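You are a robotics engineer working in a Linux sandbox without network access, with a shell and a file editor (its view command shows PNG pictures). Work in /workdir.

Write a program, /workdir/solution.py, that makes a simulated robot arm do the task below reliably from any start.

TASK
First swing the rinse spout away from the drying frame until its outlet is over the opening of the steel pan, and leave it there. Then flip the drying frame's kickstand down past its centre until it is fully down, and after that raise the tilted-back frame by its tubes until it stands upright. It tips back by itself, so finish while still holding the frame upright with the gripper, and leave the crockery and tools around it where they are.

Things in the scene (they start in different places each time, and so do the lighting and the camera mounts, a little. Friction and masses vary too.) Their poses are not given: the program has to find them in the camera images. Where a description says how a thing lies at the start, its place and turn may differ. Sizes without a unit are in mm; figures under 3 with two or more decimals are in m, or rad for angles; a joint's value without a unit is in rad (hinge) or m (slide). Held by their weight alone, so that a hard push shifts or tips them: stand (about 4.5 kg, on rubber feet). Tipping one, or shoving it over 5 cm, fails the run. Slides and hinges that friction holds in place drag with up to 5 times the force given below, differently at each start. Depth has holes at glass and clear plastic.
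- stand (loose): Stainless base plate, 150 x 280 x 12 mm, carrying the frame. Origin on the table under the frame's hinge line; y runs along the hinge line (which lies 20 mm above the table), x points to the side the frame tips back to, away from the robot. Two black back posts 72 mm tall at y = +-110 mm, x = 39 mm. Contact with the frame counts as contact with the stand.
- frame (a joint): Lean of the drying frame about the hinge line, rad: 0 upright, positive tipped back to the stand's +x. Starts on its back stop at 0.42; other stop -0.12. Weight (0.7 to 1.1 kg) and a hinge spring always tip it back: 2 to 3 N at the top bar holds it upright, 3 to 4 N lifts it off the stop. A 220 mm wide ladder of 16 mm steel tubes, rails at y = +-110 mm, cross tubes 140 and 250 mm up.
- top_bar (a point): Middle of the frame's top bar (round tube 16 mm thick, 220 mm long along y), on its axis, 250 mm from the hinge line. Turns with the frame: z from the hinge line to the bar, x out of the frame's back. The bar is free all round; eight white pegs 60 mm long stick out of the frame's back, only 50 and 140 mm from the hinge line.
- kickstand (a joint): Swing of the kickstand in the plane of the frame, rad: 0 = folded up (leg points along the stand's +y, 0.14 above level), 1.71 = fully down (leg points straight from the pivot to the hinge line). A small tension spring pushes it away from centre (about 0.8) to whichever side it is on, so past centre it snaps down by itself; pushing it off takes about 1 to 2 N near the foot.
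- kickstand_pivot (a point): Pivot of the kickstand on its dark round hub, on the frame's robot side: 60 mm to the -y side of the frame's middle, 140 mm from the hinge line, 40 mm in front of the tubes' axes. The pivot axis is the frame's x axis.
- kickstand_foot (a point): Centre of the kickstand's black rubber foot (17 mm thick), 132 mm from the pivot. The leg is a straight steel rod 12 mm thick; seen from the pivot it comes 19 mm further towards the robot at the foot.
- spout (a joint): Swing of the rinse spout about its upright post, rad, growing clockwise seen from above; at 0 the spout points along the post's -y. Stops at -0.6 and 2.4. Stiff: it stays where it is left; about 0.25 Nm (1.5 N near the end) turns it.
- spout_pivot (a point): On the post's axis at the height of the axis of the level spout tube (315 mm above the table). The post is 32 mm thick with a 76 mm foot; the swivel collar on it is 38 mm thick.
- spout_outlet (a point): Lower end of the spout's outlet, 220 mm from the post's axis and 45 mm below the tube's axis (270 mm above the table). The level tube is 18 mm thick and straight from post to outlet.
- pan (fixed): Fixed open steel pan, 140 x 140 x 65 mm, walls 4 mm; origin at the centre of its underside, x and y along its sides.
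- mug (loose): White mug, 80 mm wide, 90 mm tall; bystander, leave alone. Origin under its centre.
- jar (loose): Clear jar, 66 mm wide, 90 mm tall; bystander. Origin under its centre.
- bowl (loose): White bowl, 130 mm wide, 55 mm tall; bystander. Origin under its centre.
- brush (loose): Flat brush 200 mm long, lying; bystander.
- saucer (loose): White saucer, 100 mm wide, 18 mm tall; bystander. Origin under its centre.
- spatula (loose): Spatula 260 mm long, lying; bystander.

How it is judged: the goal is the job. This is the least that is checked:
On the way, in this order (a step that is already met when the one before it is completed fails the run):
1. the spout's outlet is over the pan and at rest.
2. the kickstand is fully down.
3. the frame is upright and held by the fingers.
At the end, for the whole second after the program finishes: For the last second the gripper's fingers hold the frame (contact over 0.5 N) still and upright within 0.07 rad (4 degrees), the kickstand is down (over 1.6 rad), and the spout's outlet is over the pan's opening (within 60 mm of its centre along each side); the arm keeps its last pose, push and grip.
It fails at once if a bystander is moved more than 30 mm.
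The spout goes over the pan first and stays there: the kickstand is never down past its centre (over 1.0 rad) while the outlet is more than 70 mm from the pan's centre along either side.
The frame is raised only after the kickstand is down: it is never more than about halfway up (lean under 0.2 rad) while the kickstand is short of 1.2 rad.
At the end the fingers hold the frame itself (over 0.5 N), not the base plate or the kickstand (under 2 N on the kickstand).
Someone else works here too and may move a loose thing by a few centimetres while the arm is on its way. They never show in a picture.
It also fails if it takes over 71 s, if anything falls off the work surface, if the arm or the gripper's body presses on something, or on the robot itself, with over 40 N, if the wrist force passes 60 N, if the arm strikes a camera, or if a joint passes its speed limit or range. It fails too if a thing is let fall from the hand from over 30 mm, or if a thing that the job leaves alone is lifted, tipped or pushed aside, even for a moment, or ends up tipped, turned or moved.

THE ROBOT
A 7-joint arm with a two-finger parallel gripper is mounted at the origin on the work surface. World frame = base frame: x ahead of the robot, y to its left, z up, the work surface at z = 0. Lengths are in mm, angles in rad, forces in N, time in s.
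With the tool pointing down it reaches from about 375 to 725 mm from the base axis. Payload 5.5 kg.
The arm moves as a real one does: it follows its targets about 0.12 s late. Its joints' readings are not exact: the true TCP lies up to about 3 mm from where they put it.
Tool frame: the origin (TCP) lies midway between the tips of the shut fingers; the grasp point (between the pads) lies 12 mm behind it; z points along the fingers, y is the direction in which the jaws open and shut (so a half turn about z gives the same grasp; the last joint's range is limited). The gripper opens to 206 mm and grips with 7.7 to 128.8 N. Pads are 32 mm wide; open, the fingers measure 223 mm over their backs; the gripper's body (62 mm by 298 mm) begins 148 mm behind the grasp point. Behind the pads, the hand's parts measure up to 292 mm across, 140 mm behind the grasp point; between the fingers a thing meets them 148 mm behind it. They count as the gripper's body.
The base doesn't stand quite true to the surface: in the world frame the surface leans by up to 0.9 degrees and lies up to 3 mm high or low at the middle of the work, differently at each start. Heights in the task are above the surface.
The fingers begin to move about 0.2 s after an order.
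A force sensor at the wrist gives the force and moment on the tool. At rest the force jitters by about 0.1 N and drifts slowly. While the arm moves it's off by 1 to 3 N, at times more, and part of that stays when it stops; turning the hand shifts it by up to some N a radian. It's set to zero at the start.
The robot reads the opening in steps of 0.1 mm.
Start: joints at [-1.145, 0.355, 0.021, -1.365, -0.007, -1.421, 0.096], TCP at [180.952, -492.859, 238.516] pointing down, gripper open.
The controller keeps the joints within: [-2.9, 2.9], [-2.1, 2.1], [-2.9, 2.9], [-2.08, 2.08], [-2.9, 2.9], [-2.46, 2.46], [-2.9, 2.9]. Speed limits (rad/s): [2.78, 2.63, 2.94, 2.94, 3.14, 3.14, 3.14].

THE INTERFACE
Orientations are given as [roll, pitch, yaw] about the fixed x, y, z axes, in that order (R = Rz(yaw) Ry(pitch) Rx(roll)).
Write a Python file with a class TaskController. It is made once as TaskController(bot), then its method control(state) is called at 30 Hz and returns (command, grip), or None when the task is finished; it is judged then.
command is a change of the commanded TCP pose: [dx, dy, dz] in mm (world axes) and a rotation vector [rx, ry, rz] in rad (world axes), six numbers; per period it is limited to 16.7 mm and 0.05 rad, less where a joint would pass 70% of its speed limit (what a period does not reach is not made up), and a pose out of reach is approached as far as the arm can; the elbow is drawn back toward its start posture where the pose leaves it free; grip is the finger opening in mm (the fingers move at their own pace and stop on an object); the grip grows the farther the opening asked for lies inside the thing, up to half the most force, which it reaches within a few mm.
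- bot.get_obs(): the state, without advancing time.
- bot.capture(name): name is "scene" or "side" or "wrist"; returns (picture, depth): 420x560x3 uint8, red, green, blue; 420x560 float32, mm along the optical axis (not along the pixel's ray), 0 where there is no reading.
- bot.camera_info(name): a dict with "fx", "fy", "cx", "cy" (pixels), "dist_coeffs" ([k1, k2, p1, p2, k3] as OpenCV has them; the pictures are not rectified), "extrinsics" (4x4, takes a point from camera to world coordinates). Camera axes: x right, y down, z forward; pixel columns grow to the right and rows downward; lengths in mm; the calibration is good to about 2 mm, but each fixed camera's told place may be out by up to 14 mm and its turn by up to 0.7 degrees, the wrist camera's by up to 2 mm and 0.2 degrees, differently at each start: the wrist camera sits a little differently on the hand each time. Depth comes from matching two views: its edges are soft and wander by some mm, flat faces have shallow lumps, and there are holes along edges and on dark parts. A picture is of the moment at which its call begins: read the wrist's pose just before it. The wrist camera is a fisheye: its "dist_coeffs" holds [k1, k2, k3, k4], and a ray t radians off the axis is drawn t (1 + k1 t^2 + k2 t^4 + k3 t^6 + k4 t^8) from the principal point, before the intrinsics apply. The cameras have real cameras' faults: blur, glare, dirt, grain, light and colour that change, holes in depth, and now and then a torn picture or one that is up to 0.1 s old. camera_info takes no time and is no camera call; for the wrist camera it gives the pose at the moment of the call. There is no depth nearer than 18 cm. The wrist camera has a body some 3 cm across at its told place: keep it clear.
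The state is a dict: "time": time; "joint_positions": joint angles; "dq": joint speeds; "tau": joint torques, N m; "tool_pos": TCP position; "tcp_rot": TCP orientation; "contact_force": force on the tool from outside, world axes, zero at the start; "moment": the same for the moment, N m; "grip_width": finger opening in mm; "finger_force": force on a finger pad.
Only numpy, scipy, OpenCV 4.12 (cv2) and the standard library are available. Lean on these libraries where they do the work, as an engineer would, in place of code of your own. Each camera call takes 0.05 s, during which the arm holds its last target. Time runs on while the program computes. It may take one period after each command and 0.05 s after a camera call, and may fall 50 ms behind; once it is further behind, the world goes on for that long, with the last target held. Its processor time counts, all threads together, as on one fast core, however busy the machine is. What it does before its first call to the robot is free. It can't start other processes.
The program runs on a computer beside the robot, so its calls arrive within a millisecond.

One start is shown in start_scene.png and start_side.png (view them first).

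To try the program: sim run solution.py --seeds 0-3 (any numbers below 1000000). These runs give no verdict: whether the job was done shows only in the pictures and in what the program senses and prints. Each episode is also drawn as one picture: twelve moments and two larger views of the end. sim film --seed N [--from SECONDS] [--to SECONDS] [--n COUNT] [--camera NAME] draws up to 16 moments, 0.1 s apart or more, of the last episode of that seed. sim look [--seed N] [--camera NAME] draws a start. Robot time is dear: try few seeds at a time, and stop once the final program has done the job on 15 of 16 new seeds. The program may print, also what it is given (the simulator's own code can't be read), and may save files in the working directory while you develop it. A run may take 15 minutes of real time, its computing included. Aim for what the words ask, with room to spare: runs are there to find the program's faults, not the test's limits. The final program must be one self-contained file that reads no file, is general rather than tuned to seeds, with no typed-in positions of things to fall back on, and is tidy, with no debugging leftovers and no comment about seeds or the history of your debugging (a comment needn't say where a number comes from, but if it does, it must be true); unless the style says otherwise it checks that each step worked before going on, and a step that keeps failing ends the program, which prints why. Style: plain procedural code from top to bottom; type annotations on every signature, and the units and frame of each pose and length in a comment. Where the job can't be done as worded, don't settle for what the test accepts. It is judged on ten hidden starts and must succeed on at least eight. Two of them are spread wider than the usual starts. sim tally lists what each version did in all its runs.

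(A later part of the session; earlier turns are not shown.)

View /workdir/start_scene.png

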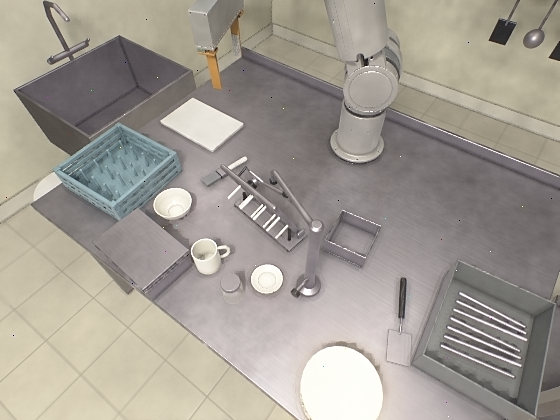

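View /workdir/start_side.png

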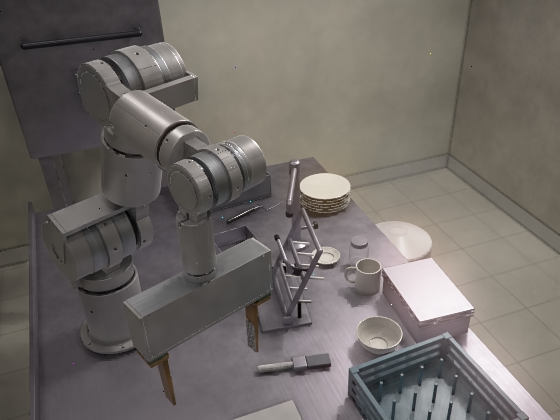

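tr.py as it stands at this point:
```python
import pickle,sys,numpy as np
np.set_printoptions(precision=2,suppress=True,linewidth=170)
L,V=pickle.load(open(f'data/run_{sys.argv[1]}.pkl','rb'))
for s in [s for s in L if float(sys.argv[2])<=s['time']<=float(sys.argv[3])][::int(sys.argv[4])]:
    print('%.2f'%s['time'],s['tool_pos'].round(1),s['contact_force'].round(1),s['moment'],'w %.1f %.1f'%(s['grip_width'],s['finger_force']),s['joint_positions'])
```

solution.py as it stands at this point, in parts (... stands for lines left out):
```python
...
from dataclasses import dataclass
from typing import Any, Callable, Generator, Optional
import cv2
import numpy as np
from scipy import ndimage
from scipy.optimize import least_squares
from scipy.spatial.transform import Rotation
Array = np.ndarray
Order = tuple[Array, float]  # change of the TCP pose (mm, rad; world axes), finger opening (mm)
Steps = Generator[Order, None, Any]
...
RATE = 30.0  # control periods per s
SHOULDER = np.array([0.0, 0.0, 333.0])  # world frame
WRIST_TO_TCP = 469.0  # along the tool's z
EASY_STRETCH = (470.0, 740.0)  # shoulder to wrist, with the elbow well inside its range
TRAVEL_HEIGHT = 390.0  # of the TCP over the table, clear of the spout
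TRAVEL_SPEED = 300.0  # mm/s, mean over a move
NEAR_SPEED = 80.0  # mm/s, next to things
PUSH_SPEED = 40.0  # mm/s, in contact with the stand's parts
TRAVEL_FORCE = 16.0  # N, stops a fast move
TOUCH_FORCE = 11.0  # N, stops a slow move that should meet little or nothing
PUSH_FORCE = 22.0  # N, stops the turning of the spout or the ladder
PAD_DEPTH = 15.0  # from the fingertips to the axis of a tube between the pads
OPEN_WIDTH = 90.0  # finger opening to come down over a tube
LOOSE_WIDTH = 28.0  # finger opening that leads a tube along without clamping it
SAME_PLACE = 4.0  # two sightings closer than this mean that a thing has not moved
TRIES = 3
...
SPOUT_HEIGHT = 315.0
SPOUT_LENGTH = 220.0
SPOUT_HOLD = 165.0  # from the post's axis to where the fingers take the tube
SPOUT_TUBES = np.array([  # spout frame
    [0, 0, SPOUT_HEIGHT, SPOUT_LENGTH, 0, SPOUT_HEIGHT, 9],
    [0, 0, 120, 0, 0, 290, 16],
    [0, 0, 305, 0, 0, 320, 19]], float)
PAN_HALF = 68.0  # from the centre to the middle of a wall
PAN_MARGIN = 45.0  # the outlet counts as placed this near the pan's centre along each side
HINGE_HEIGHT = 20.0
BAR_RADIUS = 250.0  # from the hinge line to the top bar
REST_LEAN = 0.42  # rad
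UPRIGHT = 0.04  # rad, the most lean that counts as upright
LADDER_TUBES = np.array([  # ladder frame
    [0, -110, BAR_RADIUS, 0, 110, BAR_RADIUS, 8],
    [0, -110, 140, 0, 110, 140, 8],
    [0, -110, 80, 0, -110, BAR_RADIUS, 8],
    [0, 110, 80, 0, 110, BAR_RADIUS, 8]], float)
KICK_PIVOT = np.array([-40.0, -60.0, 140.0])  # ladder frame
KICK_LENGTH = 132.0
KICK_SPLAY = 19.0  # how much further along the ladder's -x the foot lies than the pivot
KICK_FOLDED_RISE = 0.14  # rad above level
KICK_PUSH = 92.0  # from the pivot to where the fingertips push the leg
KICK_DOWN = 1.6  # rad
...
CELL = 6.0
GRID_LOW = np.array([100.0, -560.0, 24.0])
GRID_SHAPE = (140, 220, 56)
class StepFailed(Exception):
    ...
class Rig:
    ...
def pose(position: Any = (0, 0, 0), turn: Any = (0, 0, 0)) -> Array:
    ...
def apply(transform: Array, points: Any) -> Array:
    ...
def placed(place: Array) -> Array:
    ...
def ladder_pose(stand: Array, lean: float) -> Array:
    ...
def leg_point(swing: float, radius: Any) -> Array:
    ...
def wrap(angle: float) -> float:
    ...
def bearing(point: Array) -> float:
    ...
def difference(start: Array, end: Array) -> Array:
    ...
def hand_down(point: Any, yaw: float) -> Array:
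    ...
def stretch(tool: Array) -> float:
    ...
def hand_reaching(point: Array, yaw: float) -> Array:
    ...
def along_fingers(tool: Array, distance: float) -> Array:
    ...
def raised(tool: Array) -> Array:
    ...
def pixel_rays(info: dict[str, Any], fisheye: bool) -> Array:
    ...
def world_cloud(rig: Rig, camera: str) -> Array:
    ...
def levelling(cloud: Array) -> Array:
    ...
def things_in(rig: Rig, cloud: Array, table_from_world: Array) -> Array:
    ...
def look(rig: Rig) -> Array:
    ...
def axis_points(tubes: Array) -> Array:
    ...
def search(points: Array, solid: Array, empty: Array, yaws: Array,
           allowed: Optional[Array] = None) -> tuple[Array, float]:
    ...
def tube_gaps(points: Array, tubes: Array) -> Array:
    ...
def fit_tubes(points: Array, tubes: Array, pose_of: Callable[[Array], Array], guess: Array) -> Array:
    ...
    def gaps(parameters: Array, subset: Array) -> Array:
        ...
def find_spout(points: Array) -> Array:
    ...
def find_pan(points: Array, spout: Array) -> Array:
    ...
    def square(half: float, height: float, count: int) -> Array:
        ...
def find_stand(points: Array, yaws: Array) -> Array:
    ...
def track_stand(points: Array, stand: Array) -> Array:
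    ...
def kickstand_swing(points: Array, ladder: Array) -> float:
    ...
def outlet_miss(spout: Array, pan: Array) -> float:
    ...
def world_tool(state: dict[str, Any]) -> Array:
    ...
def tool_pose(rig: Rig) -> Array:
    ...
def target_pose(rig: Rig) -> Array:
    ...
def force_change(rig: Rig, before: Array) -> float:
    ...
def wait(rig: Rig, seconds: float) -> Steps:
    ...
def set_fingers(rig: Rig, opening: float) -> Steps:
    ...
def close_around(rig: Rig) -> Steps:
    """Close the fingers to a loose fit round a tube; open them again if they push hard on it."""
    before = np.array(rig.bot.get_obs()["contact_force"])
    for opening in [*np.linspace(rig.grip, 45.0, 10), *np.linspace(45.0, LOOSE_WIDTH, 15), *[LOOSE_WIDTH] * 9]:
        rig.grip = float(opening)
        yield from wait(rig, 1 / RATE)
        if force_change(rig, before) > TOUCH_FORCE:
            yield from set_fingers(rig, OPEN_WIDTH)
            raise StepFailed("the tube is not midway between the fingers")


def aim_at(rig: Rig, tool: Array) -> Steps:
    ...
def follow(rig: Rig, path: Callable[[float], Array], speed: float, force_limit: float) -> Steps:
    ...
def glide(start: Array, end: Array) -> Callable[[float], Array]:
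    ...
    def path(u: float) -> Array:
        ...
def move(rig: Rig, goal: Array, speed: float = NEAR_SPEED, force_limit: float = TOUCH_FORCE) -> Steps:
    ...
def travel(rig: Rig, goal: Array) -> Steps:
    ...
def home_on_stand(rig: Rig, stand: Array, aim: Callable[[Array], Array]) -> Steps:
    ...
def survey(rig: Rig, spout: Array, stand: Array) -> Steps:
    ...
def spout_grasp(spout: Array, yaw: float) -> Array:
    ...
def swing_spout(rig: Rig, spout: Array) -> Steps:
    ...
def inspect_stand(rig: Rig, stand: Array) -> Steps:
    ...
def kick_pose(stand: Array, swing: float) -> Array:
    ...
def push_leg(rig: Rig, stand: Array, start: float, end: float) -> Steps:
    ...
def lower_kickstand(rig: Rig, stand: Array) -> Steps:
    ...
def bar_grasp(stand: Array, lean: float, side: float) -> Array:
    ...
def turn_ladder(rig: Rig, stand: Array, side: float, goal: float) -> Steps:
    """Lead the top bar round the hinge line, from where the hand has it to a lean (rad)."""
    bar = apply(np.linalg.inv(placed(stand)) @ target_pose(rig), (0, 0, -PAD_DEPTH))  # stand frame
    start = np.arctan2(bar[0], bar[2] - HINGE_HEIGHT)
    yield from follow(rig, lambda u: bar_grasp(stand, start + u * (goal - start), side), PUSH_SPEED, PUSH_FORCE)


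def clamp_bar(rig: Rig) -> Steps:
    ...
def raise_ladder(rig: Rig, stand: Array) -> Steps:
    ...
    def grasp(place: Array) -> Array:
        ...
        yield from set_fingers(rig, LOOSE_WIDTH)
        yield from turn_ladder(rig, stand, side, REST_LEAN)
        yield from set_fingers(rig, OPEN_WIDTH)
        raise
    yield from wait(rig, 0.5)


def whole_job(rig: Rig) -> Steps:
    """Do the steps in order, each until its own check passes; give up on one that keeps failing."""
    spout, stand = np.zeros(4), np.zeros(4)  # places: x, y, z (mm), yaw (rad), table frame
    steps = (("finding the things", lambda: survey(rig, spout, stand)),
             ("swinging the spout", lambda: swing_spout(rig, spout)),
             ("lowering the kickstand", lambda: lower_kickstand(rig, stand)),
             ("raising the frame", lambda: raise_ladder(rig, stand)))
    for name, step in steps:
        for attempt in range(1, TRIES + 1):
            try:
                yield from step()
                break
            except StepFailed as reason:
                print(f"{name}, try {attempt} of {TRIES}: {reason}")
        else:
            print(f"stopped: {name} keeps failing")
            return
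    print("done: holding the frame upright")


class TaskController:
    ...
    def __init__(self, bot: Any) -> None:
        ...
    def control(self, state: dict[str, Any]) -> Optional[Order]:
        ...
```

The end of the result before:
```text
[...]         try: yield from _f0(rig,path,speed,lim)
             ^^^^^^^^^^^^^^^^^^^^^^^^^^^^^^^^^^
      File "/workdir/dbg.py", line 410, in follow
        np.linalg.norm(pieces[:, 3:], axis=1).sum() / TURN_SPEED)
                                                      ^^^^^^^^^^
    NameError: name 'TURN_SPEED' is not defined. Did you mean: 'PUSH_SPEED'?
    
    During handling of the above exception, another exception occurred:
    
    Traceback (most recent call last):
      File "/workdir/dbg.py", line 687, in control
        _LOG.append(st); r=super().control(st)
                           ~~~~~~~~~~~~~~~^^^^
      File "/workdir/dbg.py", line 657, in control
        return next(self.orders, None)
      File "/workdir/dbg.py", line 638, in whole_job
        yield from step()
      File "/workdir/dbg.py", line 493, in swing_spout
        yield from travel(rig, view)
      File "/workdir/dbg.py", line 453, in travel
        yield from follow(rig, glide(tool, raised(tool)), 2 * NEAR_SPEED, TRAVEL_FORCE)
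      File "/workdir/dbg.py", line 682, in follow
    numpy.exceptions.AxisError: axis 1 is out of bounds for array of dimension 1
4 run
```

```bash
cd /workdir; sed -i 's|^TRAVEL_FORCE = |TURN_SPEED = 0.8  # rad/s\nTRAVEL_FORCE = |' solution.py; python3 - <<'E'
import ast,builtins,solution
t=ast.parse(open('solution.py').read())
print({n.id for n in ast.walk(t) if isinstance(n,ast.Name) and n.id.isupper()}-set(dir(solution)))
E
cat solution.py tail.py > dbg.py; sim run dbg.py --seeds 18,19,16,22 > o.txt; grep -vE "mv|fit_tubes|find_pan" o.txt; sed -n '/^seed 18: /,/^seed 19: /p' o.txt | grep -E "mv|fit" | sed -n 13,40p
```

```text
set()
seed 18: ran (43.47 s, 0.72 s of it while the program computed)
  peaks (forces smoothed over 0.04 s; joint_speed as a share of its limit): {'wrist_N': 6.97, 'joint_speed': 0.48}; upsets: ['stand was moved 35 mm at 21.1 s']
  printed:
    spout: outlet 9 mm from the pan's centre
     18.7 kickstand_swing -0.055
     29.6 kickstand_swing 1.71
    kickstand: at 1.71 rad
     30.6 kickstand_swing 1.714
    frame: held at a lean of 0.004 rad
    done: holding the frame upright
    1056.53 end F [ 2.21 -4.59  3.42] w 15.729 ff 10.397718250751495
seed 19: ran (39.28 s, 0.68 s of it while the program computed)
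  peaks (forces smoothed over 0.04 s; joint_speed as a share of its limit): {'wrist_N': 8.85, 'joint_speed': 0.49}
  printed:
    spout: outlet 16 mm from the pan's centre
     15.3 kickstand_swing -0.056
     25.3 kickstand_swing 1.724
    kickstand: at 1.72 rad
     26.3 kickstand_swing 1.718
    frame: held at a lean of -0.001 rad
    done: holding the frame upright
    1074.55 end F [ 0.53 -2.79  4.63] w 15.729 ff 10.374434888362885
seed 16: ran (41.43 s, 0.74 s of it while the program computed)
  peaks (forces smoothed over 0.04 s; joint_speed as a share of its limit): {'wrist_N': 8.26, 'joint_speed': 0.52}; upsets: ['stand was moved 20 mm at 18.3 s']
  printed:
    spout: outlet 6 mm from the pan's centre
     16.6 kickstand_swing -0.059
     27.5 kickstand_swing 1.713
    kickstand: at 1.71 rad
     28.4 kickstand_swing 1.702
    frame: held at a lean of 0.002 rad
    done: holding the frame upright
    1085.45 end F [-0.04 -7.45  3.59] w 15.729 ff 10.694221258163452
seed 22: ran (39.51 s, 0.61 s of it while the program computed)
  peaks (forces smoothed over 0.04 s; joint_speed as a share of its limit): {'wrist_N': 8.18, 'joint_speed': 0.49}
  printed:
    spout: outlet 9 mm from the pan's centre
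     15.8 kickstand_swing -0.056
     25.7 kickstand_swing 1.711
    kickstand: at 1.71 rad
     26.7 kickstand_swing 1.711
    frame: held at a lean of 0.003 rad
    done: holding the frame upright
    1070.95 end F [-0.26  4.44  4.89] w 15.729 ff 10.397056639194489
seed 16 drawn, picture: /workdir/pics/film_43_16.png
seed 18 drawn, picture: /workdir/pics/film_43_18.png
seed 19 drawn, picture: /workdir/pics/film_43_19.png
seed 22 drawn, picture: /workdir/pics/film_43_22.png
4 run
     18.4    mv [347. -83. 385.] err [-0.5 -0.5 -0.4] F [-1.3  2.3 -0.1] q4 -1.36..-1.24 q6 -1.77 q7 0.71 w 0.4 ff 0.0
    [0.98] 18.7 fit_tubes [ 413.71 -130.98   -3.22   -0.85]
     21.7    mv [ 448. -131.  197.] err [-0.4 -1.2  1. ] F [-0.2  0.8 -1.5] q4 -1.66..-1.36 q6 -1.74 q7 0.44 w 0.4 ff 0.0
    [0.98] 21.9 fit_tubes [ 444.92 -113.88   -4.29   -0.85]
     22.7    mv [ 479. -114.  196.] err [-2.  -0.4 -0. ] F [1.8 2.1 0.1] q4 -1.66..-1.61 q6 -1.19 q7 0.51 w 0.4 ff 0.0
    [0.96] 22.9 fit_tubes [ 445.37 -114.32   -3.95   -0.85]
     24.5    mv [469. -95. 149.] err [-0.6 -0.7 -0.4] F [ 0.6 -1.7  1.6] q4 -1.75..-1.62 q6 -1.19 q7 0.53 w 0.4 ff 0.2
    [0.59] 24.7 fit_tubes [ 444.74 -113.51   -4.38   -0.85]
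     26.6    mv [432. -99. 102.] err [-0.2  0.5 -0.5] F [0.7 1.5 0.5] q4 -1.91..-1.75 q6 -1.05 q7 0.46 w 0.4 ff 0.0
     28.7    mv [ 400. -128.  390.] err [-0.3  0.5 -0.8] F [ 0.2  1.5 -1.7] q4 -1.91..-1.25 q6 -1.77 q7 0.64 w 0.4 ff 0.0
     29.4    mv [384. -75. 386.] err [ 0.9 -0.1  0.3] F [ 0.8 -3.6  0.5] q4 -1.34..-1.25 q6 -1.77 q7 0.78 w 0.4 ff 0.0
    [0.97] 29.6 fit_tubes [ 443.86 -113.97   -3.54   -0.85]
     30.4    mv [383. -74. 386.] err [-0.6  0.6 -0.1] F [ 0.5 -0.  -0. ] q4 -1.34..-1.34 q6 -1.75 q7 0.78 w 0.4 ff 0.0
    [0.97] 30.6 fit_tubes [ 444.39 -114.66   -3.26   -0.85]
     32.8    mv [ 511. -191.  390.] err [-0.3 -0.3 -1.1] F [ 2.  -1.3  1.1] q4 -1.34..-0.99 q6 -1.78 q7 -0.96 w 90.0 ff 0.0
     34.4    mv [ 511. -191.  289.] err [ 0.   0.4 -0.4] F [-0.2 -1.4  0.9] q4 -1.20..-0.99 q6 -1.78 q7 -0.97 w 90.0 ff 0.0
    [0.88] 34.6 fit_tubes [ 445.49 -113.72   -3.99   -0.85]
     35.7    mv [ 513. -190.  223.] err [0.7 0.2 0.2] F [ 0.2  0.3 -2. ] q4 -1.35..-1.20 q6 -1.57 q7 -0.98 w 90.0 ff 0.0
    [0.73] 36.0 fit_tubes [ 445.69 -113.84   -4.25   -0.85]
     40.1    mv [ 446. -114.  251.] err [ 0.3  0.3 -0.4] F [ 4.6 -3.1  4.8] q4 -1.53..-1.35 q6 -1.41 q7 -0.87 w 28.1 ff 1.0
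     41.7 fit_tubes [0.]
```

View /workdir/pics/film_43_22.png

```bash
cd /workdir; python3 tr.py 1085.45 37.8 41 4; cat > ed4.py <<'E'
exec(open('ed.py').read().split('rep("EASY')[0])
between("    for opening in [*np","        rig.grip = float(opening)",'''    ramp = np.interp(np.arange(34) / RATE, (0.0, 0.3, 0.8), (rig.grip, 45.0, LOOSE_WIDTH))  # mm over s
    for opening in ramp:
''')
between("    bar = apply(np.linalg.inv(placed(stand)) @ target_pose","    yield from follow(rig, lambda u: bar_grasp",'''    leans = np.linspace(0.0, REST_LEAN, 43)
    arc = np.array([bar_grasp(stand, lean, side)[:3, 3] for lean in leans])  # table frame, mm
    start = leans[np.linalg.norm(arc - target_pose(rig)[:3, 3], axis=1).argmin()]
''')
between("def whole_job","class TaskController",'''def retried(name: str, step: Callable[..., Steps], *arguments: Any) -> Steps:
    """Run a step until its own checks pass, a few times at most."""
    for attempt in range(1, TRIES + 1):
        try:
            return (yield from step(*arguments))
        except StepFailed as reason:
            print(f"{name}, try {attempt} of {TRIES}: {reason}")
    raise StepFailed(f"{name} keeps failing, for the reasons above")


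def whole_job(rig: Rig) -> Steps:
    """Do the steps in order; one that keeps failing ends the program."""
    spout, stand = np.zeros(4), np.zeros(4)  # places, filled in as seen: x, y, z (mm), yaw (rad), table frame
    try:
        yield from retried("finding the things", survey, rig, spout, stand)
        yield from retried("swinging the spout", swing_spout, rig, spout)
        yield from retried("lowering the kickstand", lower_kickstand, rig, stand)
        yield from retried("raising the frame", raise_ladder, rig, stand)
        print("done: holding the frame upright")
    except StepFailed as reason:
        print(f"stopped: {reason}")


''')
open('solution.py','w').write(s)
E
python3 ed4.py; sed -n '/- moving/,$p' solution.py; awk 'length>110' solution.py
```

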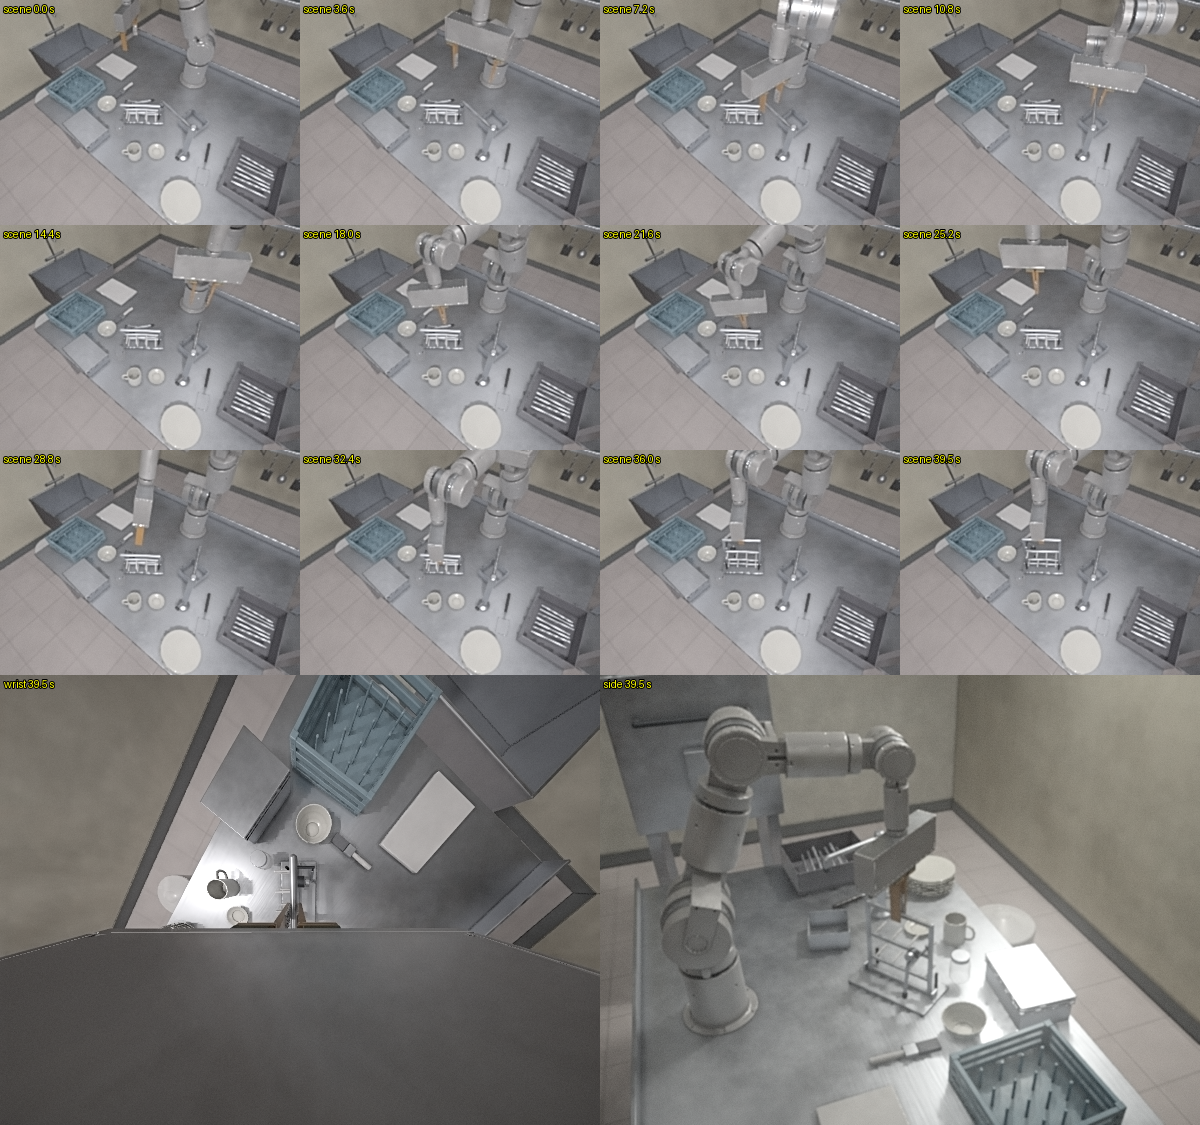

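```text
37.81 [ 531.8 -184.5  261.7] [ 0.5 -3.2 -0.4] [-0.81 -0.41  0.02] w 28.1 1.1 [-0.28  0.42  0.07 -1.2  -0.04 -1.52  1.55]
37.94 [ 531.8 -184.4  261.7] [ 0.4 -3.  -0.2] [-0.74 -0.41  0.01] w 28.1 1.0 [-0.28  0.42  0.07 -1.2  -0.04 -1.52  1.55]
38.08 [ 531.8 -184.4  261.7] [ 0.7 -3.1 -0.2] [-0.74 -0.4   0.02] w 28.1 1.0 [-0.28  0.42  0.07 -1.2  -0.04 -1.52  1.55]
38.21 [ 531.8 -184.4  261.7] [ 0.5 -3.1 -0.4] [-0.74 -0.4   0.03] w 28.1 1.0 [-0.28  0.42  0.07 -1.2  -0.04 -1.52  1.55]
38.34 [ 531.8 -184.4  261.7] [ 0.4 -3.1 -0.3] [-0.74 -0.4   0.02] w 28.1 1.0 [-0.28  0.42  0.07 -1.2  -0.04 -1.52  1.55]
38.48 [ 531.8 -184.5  261.7] [ 0.3 -3.1 -0.3] [-0.74 -0.42  0.02] w 28.1 1.0 [-0.28  0.42  0.07 -1.2  -0.04 -1.52  1.55]
38.61 [ 531.8 -184.5  261.7] [ 0.5 -2.9 -0.2] [-0.74 -0.41  0.01] w 28.1 1.0 [-0.28  0.42  0.07 -1.2  -0.04 -1.52  1.55]
38.74 [ 531.7 -184.4  261.6] [ 0.7 -2.3  1.8] [-0.5  -0.56  0.05] w 28.1 1.1 [-0.28  0.42  0.07 -1.2  -0.04 -1.52  1.55]
38.88 [ 531.8 -184.4  261.8] [ 0.6 -1.   0.1] [-0.26 -0.51  0.05] w 19.7 1.0 [-0.28  0.42  0.07 -1.2  -0.04 -1.52  1.55]
39.01 [ 531.7 -184.4  261.8] [ 1.  -1.5 -0.3] [-0.31 -0.51  0.05] w 18.1 1.0 [-0.28  0.42  0.07 -1.2  -0.04 -1.52  1.55]
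39.14 [ 531.7 -184.4  261.8] [ 0.9 -1.4  1.4] [-0.34 -0.54  0.03] w 18.1 1.1 [-0.28  0.42  0.07 -1.2  -0.04 -1.52  1.55]
39.27 [ 531.7 -184.4  261.8] [ 0.9 -1.5  1.2] [-0.34 -0.53  0.05] w 18.1 1.1 [-0.28  0.42  0.07 -1.2  -0.04 -1.52  1.55]
39.41 [ 531.7 -184.4  261.8] [ 1.  -1.5  3.1] [-0.39 -0.56  0.15] w 15.7 9.2 [-0.28  0.42  0.07 -1.2  -0.04 -1.52  1.55]
39.69 [ 531.7 -184.4  261.8] [ 1.  -1.5  3.2] [-0.38 -0.57  0.15] w 15.7 10.7 [-0.28  0.42  0.07 -1.2  -0.04 -1.52  1.55]
39.83 [ 531.7 -184.3  261.8] [ 0.2 -5.4  3.4] [-1.49 -0.35  0.14] w 15.7 10.7 [-0.28  0.42  0.07 -1.2  -0.04 -1.52  1.55]
39.96 [ 531.8 -184.3  261.8] [-0.2 -7.4  3.6] [-2.11 -0.25  0.13] w 15.7 10.7 [-0.28  0.42  0.07 -1.2  -0.04 -1.52  1.55]
40.09 [ 531.8 -184.3  261.8] [-0.1 -7.5  3.5] [-2.11 -0.25  0.13] w 15.7 10.7 [-0.28  0.42  0.07 -1.2  -0.04 -1.52  1.55]
# ---------------------------------------------------------------- moving

def world_tool(state: dict[str, Any]) -> Array:
    """The measured pose of the tool in the world frame."""
    return pose(state["tool_pos"], Rotation.from_euler("xyz", state["tcp_rot"]).as_rotvec())


def tool_pose(rig: Rig) -> Array:
    """The measured pose of the tool."""
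    return rig.table_from_world @ world_tool(rig.bot.get_obs())


def target_pose(rig: Rig) -> Array:
    """The commanded pose of the tool."""
    return rig.table_from_world @ rig.target


def force_change(rig: Rig, before: Array) -> float:
    """Size (N) of the change of the wrist force since an earlier reading."""
    return float(np.linalg.norm(rig.bot.get_obs()["contact_force"] - before))


def wait(rig: Rig, seconds: float) -> Steps:
    """Hold the arm's target."""
    for _ in range(round(seconds * RATE)):
        yield np.zeros(6), rig.grip


def set_fingers(rig: Rig, opening: float) -> Steps:
    """Ask for a finger opening (mm) and wait until the fingers have stopped."""
    rig.grip = opening
    yield from wait(rig, 0.3)
    for _ in range(30):
        before = rig.bot.get_obs()["grip_width"]
        yield from wait(rig, 0.1)
        if abs(rig.bot.get_obs()["grip_width"] - before) < 0.25:
            return


def close_around(rig: Rig) -> Steps:
    """Close the fingers to a loose fit round a tube; open them again if they push hard on it."""
    before = np.array(rig.bot.get_obs()["contact_force"])
    ramp = np.interp(np.arange(34) / RATE, (0.0, 0.3, 0.8), (rig.grip, 45.0, LOOSE_WIDTH))  # mm over s
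    for opening in ramp:
        rig.grip = float(opening)
        yield from wait(rig, 1 / RATE)
        if force_change(rig, before) > TOUCH_FORCE:
            yield from set_fingers(rig, OPEN_WIDTH)
            raise StepFailed("the tube is not midway between the fingers")


def aim_at(rig: Rig, tool: Array) -> Steps:
    """Spend one period moving the target to a tool pose close to it."""
    last, rig.target = rig.target, np.linalg.inv(rig.table_from_world) @ tool
    yield difference(last, rig.target), rig.grip


def follow(rig: Rig, path: Callable[[float], Array], speed: float, force_limit: float) -> Steps:
    """Move smoothly along path(0..1), tool poses that start at the present target, and come to rest.

    speed is the mean in mm/s. If the wrist force changes by force_limit (N), the hand backs off
    along the path and the move fails.
    """
    pieces = np.array([difference(path(u), path(u + 0.1)) for u in np.arange(10) / 10])
    seconds = max(0.4, np.linalg.norm(pieces[:, :3], axis=1).sum() / speed,
                  np.linalg.norm(pieces[:, 3:], axis=1).sum() / TURN_SPEED)
    progress = (1 - np.cos(np.linspace(0, np.pi, int(seconds * RATE) + 1))) / 2
    before = np.array(rig.bot.get_obs()["contact_force"])
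    for index in range(1, len(progress)):
        yield from aim_at(rig, path(progress[index]))
        force = force_change(rig, before)
        if force > force_limit:
            for u in progress[:index][::-2][:8]:
                yield from aim_at(rig, path(u))
            yield from wait(rig, 0.35)
            raise StepFailed(f"the hand met a force of {force:.0f} N")
    yield from wait(rig, 0.35)


def glide(start: Array, end: Array) -> Callable[[float], Array]:
    """The path between two tool poses that changes radius, bearing and height evenly."""
    turn = difference(start, end)[3:]
    first, last = (np.array([np.hypot(*p[:2]), bearing(p), p[2]]) for p in (start[:3, 3], end[:3, 3]))

    def path(u: float) -> Array:
        radius, angle, height = first + u * (last - first)
        tool = pose(turn=u * turn) @ start
        tool[:3, 3] = radius * np.cos(angle), radius * np.sin(angle), height
        return tool
    return path


def move(rig: Rig, goal: Array, speed: float = NEAR_SPEED, force_limit: float = TOUCH_FORCE) -> Steps:
    """Go to a tool pose through free space; make up for what the controller left out."""
    for _ in range(TRIES):
        yield from follow(rig, glide(target_pose(rig), goal), speed, force_limit)
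        error = difference(tool_pose(rig), goal)
        if np.linalg.norm(error[:3]) < 6.0 and np.linalg.norm(error[3:]) < 0.03:
            return
        yield from wait(rig, 0.2)
        rig.target = world_tool(rig.bot.get_obs())
    raise StepFailed(f"the arm stops {np.linalg.norm(error[:3]):.0f} mm short of its goal")


def travel(rig: Rig, goal: Array) -> Steps:
    """Go to a tool pose at travel height, first drawing the fingers back up if they are lower."""
    tool = target_pose(rig)
    if tool[2, 3] < TRAVEL_HEIGHT - 20:
        yield from follow(rig, glide(tool, raised(tool)), 2 * NEAR_SPEED, TRAVEL_FORCE)
    yield from move(rig, goal, TRAVEL_SPEED, TRAVEL_FORCE)


def home_on_stand(rig: Rig, stand: Array, aim: Callable[[Array], Array]) -> Steps:
    """Go to the tool pose aim(stand) and look again until the stand is seen where it was aimed at.

    The stand is loose and may be moved meanwhile. Its place is updated in the array given.
    """
    for _ in range(TRIES + 1):
        goal = aim(stand)
        yield from move(rig, goal)
        stand[:] = track_stand(look(rig), stand)
        if np.linalg.norm(aim(stand)[:3, 3] - goal[:3, 3]) < SAME_PLACE:
            return
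    raise StepFailed("the stand is seen in a different place each time")


# ---------------------------------------------------------------- the job

def survey(rig: Rig, spout: Array, stand: Array) -> Steps:
    """Find the spout and the stand roughly with the fixed camera; fills in the two places."""
    yield from wait(rig, 0.1)
    cloud = world_cloud(rig, "scene")
    points = things_in(rig, cloud, levelling(cloud))
    spout[:] = find_spout(points)
    stand[:] = find_stand(points, np.arange(-np.pi / 2, np.pi / 2, 0.06))


def spout_grasp(spout: Array, yaw: float) -> Array:
    """Tool pose with the level tube between the pads when the spout points at a yaw (rad)."""
    point = apply(pose(spout[:3], (0, 0, yaw)), (SPOUT_HOLD, 0, SPOUT_HEIGHT))
    return along_fingers(hand_reaching(point, yaw + np.pi), PAD_DEPTH)


def swing_spout(rig: Rig, spout: Array) -> Steps:
    """Take the spout's tube loosely between the pads and lead it round to over the pan."""
    out = bearing(spout)
    radius = max(np.hypot(spout[0], spout[1]) - 260.0, 400.0)
    view = hand_reaching(np.array([radius * np.cos(out), radius * np.sin(out), TRAVEL_HEIGHT]), out)
    yield from travel(rig, view)
    cloud = world_cloud(rig, "wrist")
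    rig.table_from_world = levelling(cloud)
    points = things_in(rig, cloud, rig.table_from_world)
    spout[:] = find_spout(points)
    pan = find_pan(points, spout)
    if outlet_miss(spout, pan) < PAN_MARGIN:
        return

    rig.grip = OPEN_WIDTH
    yield from travel(rig, raised(spout_grasp(spout, spout[3])))
    spout[:] = fit_tubes(look(rig), SPOUT_TUBES, placed, spout)
    yield from move(rig, spout_grasp(spout, spout[3]))
    yield from close_around(rig)
    sweep = wrap(bearing(pan - spout) - spout[3])
    try:
        yield from follow(rig, lambda u: spout_grasp(spout, spout[3] + u * sweep), NEAR_SPEED, PUSH_FORCE)
    except StepFailed:
        yield from set_fingers(rig, OPEN_WIDTH)
        raise
    yield from set_fingers(rig, OPEN_WIDTH)

    yield from travel(rig, view)
    spout[:] = find_spout(look(rig))
    miss = outlet_miss(spout, pan)
    print(f"spout: outlet {miss:.0f} mm from the pan's centre")
    if miss > PAN_MARGIN:
        raise StepFailed(f"the outlet is {miss:.0f} mm from the pan's centre")


def inspect_stand(rig: Rig, stand: Array) -> Steps:
    """Look at the ladder's front from above; updates the stand's place, returns the kickstand's swing (rad)."""
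    yield from travel(rig, hand_reaching(apply(placed(stand), (-70, -20, TRAVEL_HEIGHT)), stand[3]))
    points = look(rig)
    stand[:] = track_stand(points, stand)
    return kickstand_swing(points, ladder_pose(stand, REST_LEAN))


def kick_pose(stand: Array, swing: float) -> Array:
    """Tool pose with the fingertips where the leg would be at a swing (rad).

    The gripper's body lies along the hinge line, in front of the ladder, and leans to the
    stand's -y, away from the spout.
    """
    point = apply(ladder_pose(stand, REST_LEAN), leg_point(swing, KICK_PUSH))
    return hand_reaching(point, stand[3]) @ pose(turn=(0.15, 0, 0))


def push_leg(rig: Rig, stand: Array, start: float, end: float) -> Steps:
    """Lead the fingertips round the kickstand's pivot from one swing (rad) to another."""
    yield from follow(rig, lambda u: kick_pose(stand, start + u * (end - start)), PUSH_SPEED, TOUCH_FORCE)


def lower_kickstand(rig: Rig, stand: Array) -> Steps:
    """Push the kickstand's leg round its pivot with shut fingertips until it snaps down."""
    rig.grip = 0.0
    swing = yield from inspect_stand(rig, stand)
    if swing > KICK_DOWN:
        return

    # Swings (rad) along the fingertips' arc. The leg runs about 0.15 ahead of them.
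    start, midway, end = swing - 0.18, swing + 0.4, max(1.0, swing + 0.45)
    yield from home_on_stand(rig, stand, lambda place: kick_pose(place, start))
    yield from push_leg(rig, stand, start, midway)
    if np.linalg.norm((track_stand(look(rig), stand) - stand)[:2]) > 2 * SAME_PLACE:
        raise StepFailed("the stand has been moved during the push")
    yield from push_leg(rig, stand, midway, end)

    swing = yield from inspect_stand(rig, stand)
    print(f"kickstand: at {swing:.2f} rad")
    if swing < KICK_DOWN:
        raise StepFailed(f"the kickstand is only at {swing:.2f} rad")


def bar_grasp(stand: Array, lean: float, side: float) -> Array:
    """Tool pose with the middle of the top bar between the pads at a lean (rad).

    side is the yaw (rad) of the tool's x axis in the stand frame. The bar lies deeper between the
    fingers the more the ladder leans, so that the pad's friction helps to lift it.
    """
    point = apply(ladder_pose(stand, lean), (0, 0, BAR_RADIUS))
    return along_fingers(hand_reaching(point, stand[3] + side), PAD_DEPTH + 6.0 * lean / REST_LEAN)


def turn_ladder(rig: Rig, stand: Array, side: float, goal: float) -> Steps:
    """Lead the top bar round the hinge line, from where the hand has it to a lean (rad)."""
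    leans = np.linspace(0.0, REST_LEAN, 43)
    arc = np.array([bar_grasp(stand, lean, side)[:3, 3] for lean in leans])  # table frame, mm
    start = leans[np.linalg.norm(arc - target_pose(rig)[:3, 3], axis=1).argmin()]
    yield from follow(rig, lambda u: bar_grasp(stand, start + u * (goal - start), side), PUSH_SPEED, PUSH_FORCE)


def clamp_bar(rig: Rig) -> Steps:
    """Close the fingers on the top bar until they grip it lightly."""
    for opening in np.arange(15.5, 13.0, -0.25):  # mm
        yield from set_fingers(rig, float(opening))
        state = rig.bot.get_obs()
        if state["finger_force"] > 6.0 and state["grip_width"] < 20.0:
            return
    raise StepFailed("the top bar is not between the pads")


def raise_ladder(rig: Rig, stand: Array) -> Steps:
    """Lead the top bar upright loosely between the pads, then grip it and keep hold.

    Clamped on the way, the ladder would pass every small error of the arm's path on to the stand.
    """
    if (yield from inspect_stand(rig, stand)) < KICK_DOWN:
        raise StepFailed("the kickstand is not down")
    side = np.pi / 2 if wrap(stand[3] - bearing(stand)) < 0 else -np.pi / 2  # less turn of the wrist

    def grasp(place: Array) -> Array:
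        return bar_grasp(place, REST_LEAN, side)

    rig.grip = OPEN_WIDTH
    yield from travel(rig, raised(grasp(stand)))
    yield from home_on_stand(rig, stand, lambda place: along_fingers(grasp(place), -65.0))
    yield from home_on_stand(rig, stand, grasp)
    yield from close_around(rig)
    try:
        yield from turn_ladder(rig, stand, side, 0.0)
        yield from wait(rig, 0.5)
        yield from set_fingers(rig, 18.0)
        yield from clamp_bar(rig)
        lean = fit_tubes(look(rig), LADDER_TUBES, lambda p: ladder_pose(stand, p[0]), np.zeros(1))[0]
        print(f"frame: held at a lean of {lean:.3f} rad")
        if abs(lean) > UPRIGHT:
            raise StepFailed(f"the frame leans by {lean:.2f} rad")
    except StepFailed:
        yield from set_fingers(rig, LOOSE_WIDTH)
        yield from turn_ladder(rig, stand, side, REST_LEAN)
        yield from set_fingers(rig, OPEN_WIDTH)
        raise
    yield from wait(rig, 0.5)


def retried(name: str, step: Callable[..., Steps], *arguments: Any) -> Steps:
    """Run a step until its own checks pass, a few times at most."""
    for attempt in range(1, TRIES + 1):
        try:
            return (yield from step(*arguments))
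        except StepFailed as reason:
            print(f"{name}, try {attempt} of {TRIES}: {reason}")
    raise StepFailed(f"{name} keeps failing, for the reasons above")


def whole_job(rig: Rig) -> Steps:
    """Do the steps in order; one that keeps failing ends the program."""
    spout, stand = np.zeros(4), np.zeros(4)  # places, filled in as seen: x, y, z (mm), yaw (rad), table frame
    try:
        yield from retried("finding the things", survey, rig, spout, stand)
        yield from retried("swinging the spout", swing_spout, rig, spout)
        yield from retried("lowering the kickstand", lower_kickstand, rig, stand)
        yield from retried("raising the frame", raise_ladder, rig, stand)
        print("done: holding the frame upright")
    except StepFailed as reason:
        print(f"stopped: {reason}")


class TaskController:
    """Hands out the job's orders, one per control period."""

    def __init__(self, bot: Any) -> None:
        rays = {name: pixel_rays(bot.camera_info(name), name == "wrist") for name in ("scene", "wrist")}
        state = bot.get_obs()
        self.orders = whole_job(Rig(bot, np.eye(4), rays, world_tool(state), state["grip_width"]))

    def control(self, state: dict[str, Any]) -> Optional[Order]:
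        return next(self.orders, None)
    """Look at the ladder's front from above; updates the stand's place, returns the kickstand's swing (rad)."""
    yield from follow(rig, lambda u: bar_grasp(stand, start + u * (goal - start), side), PUSH_SPEED, PUSH_FORCE)
```

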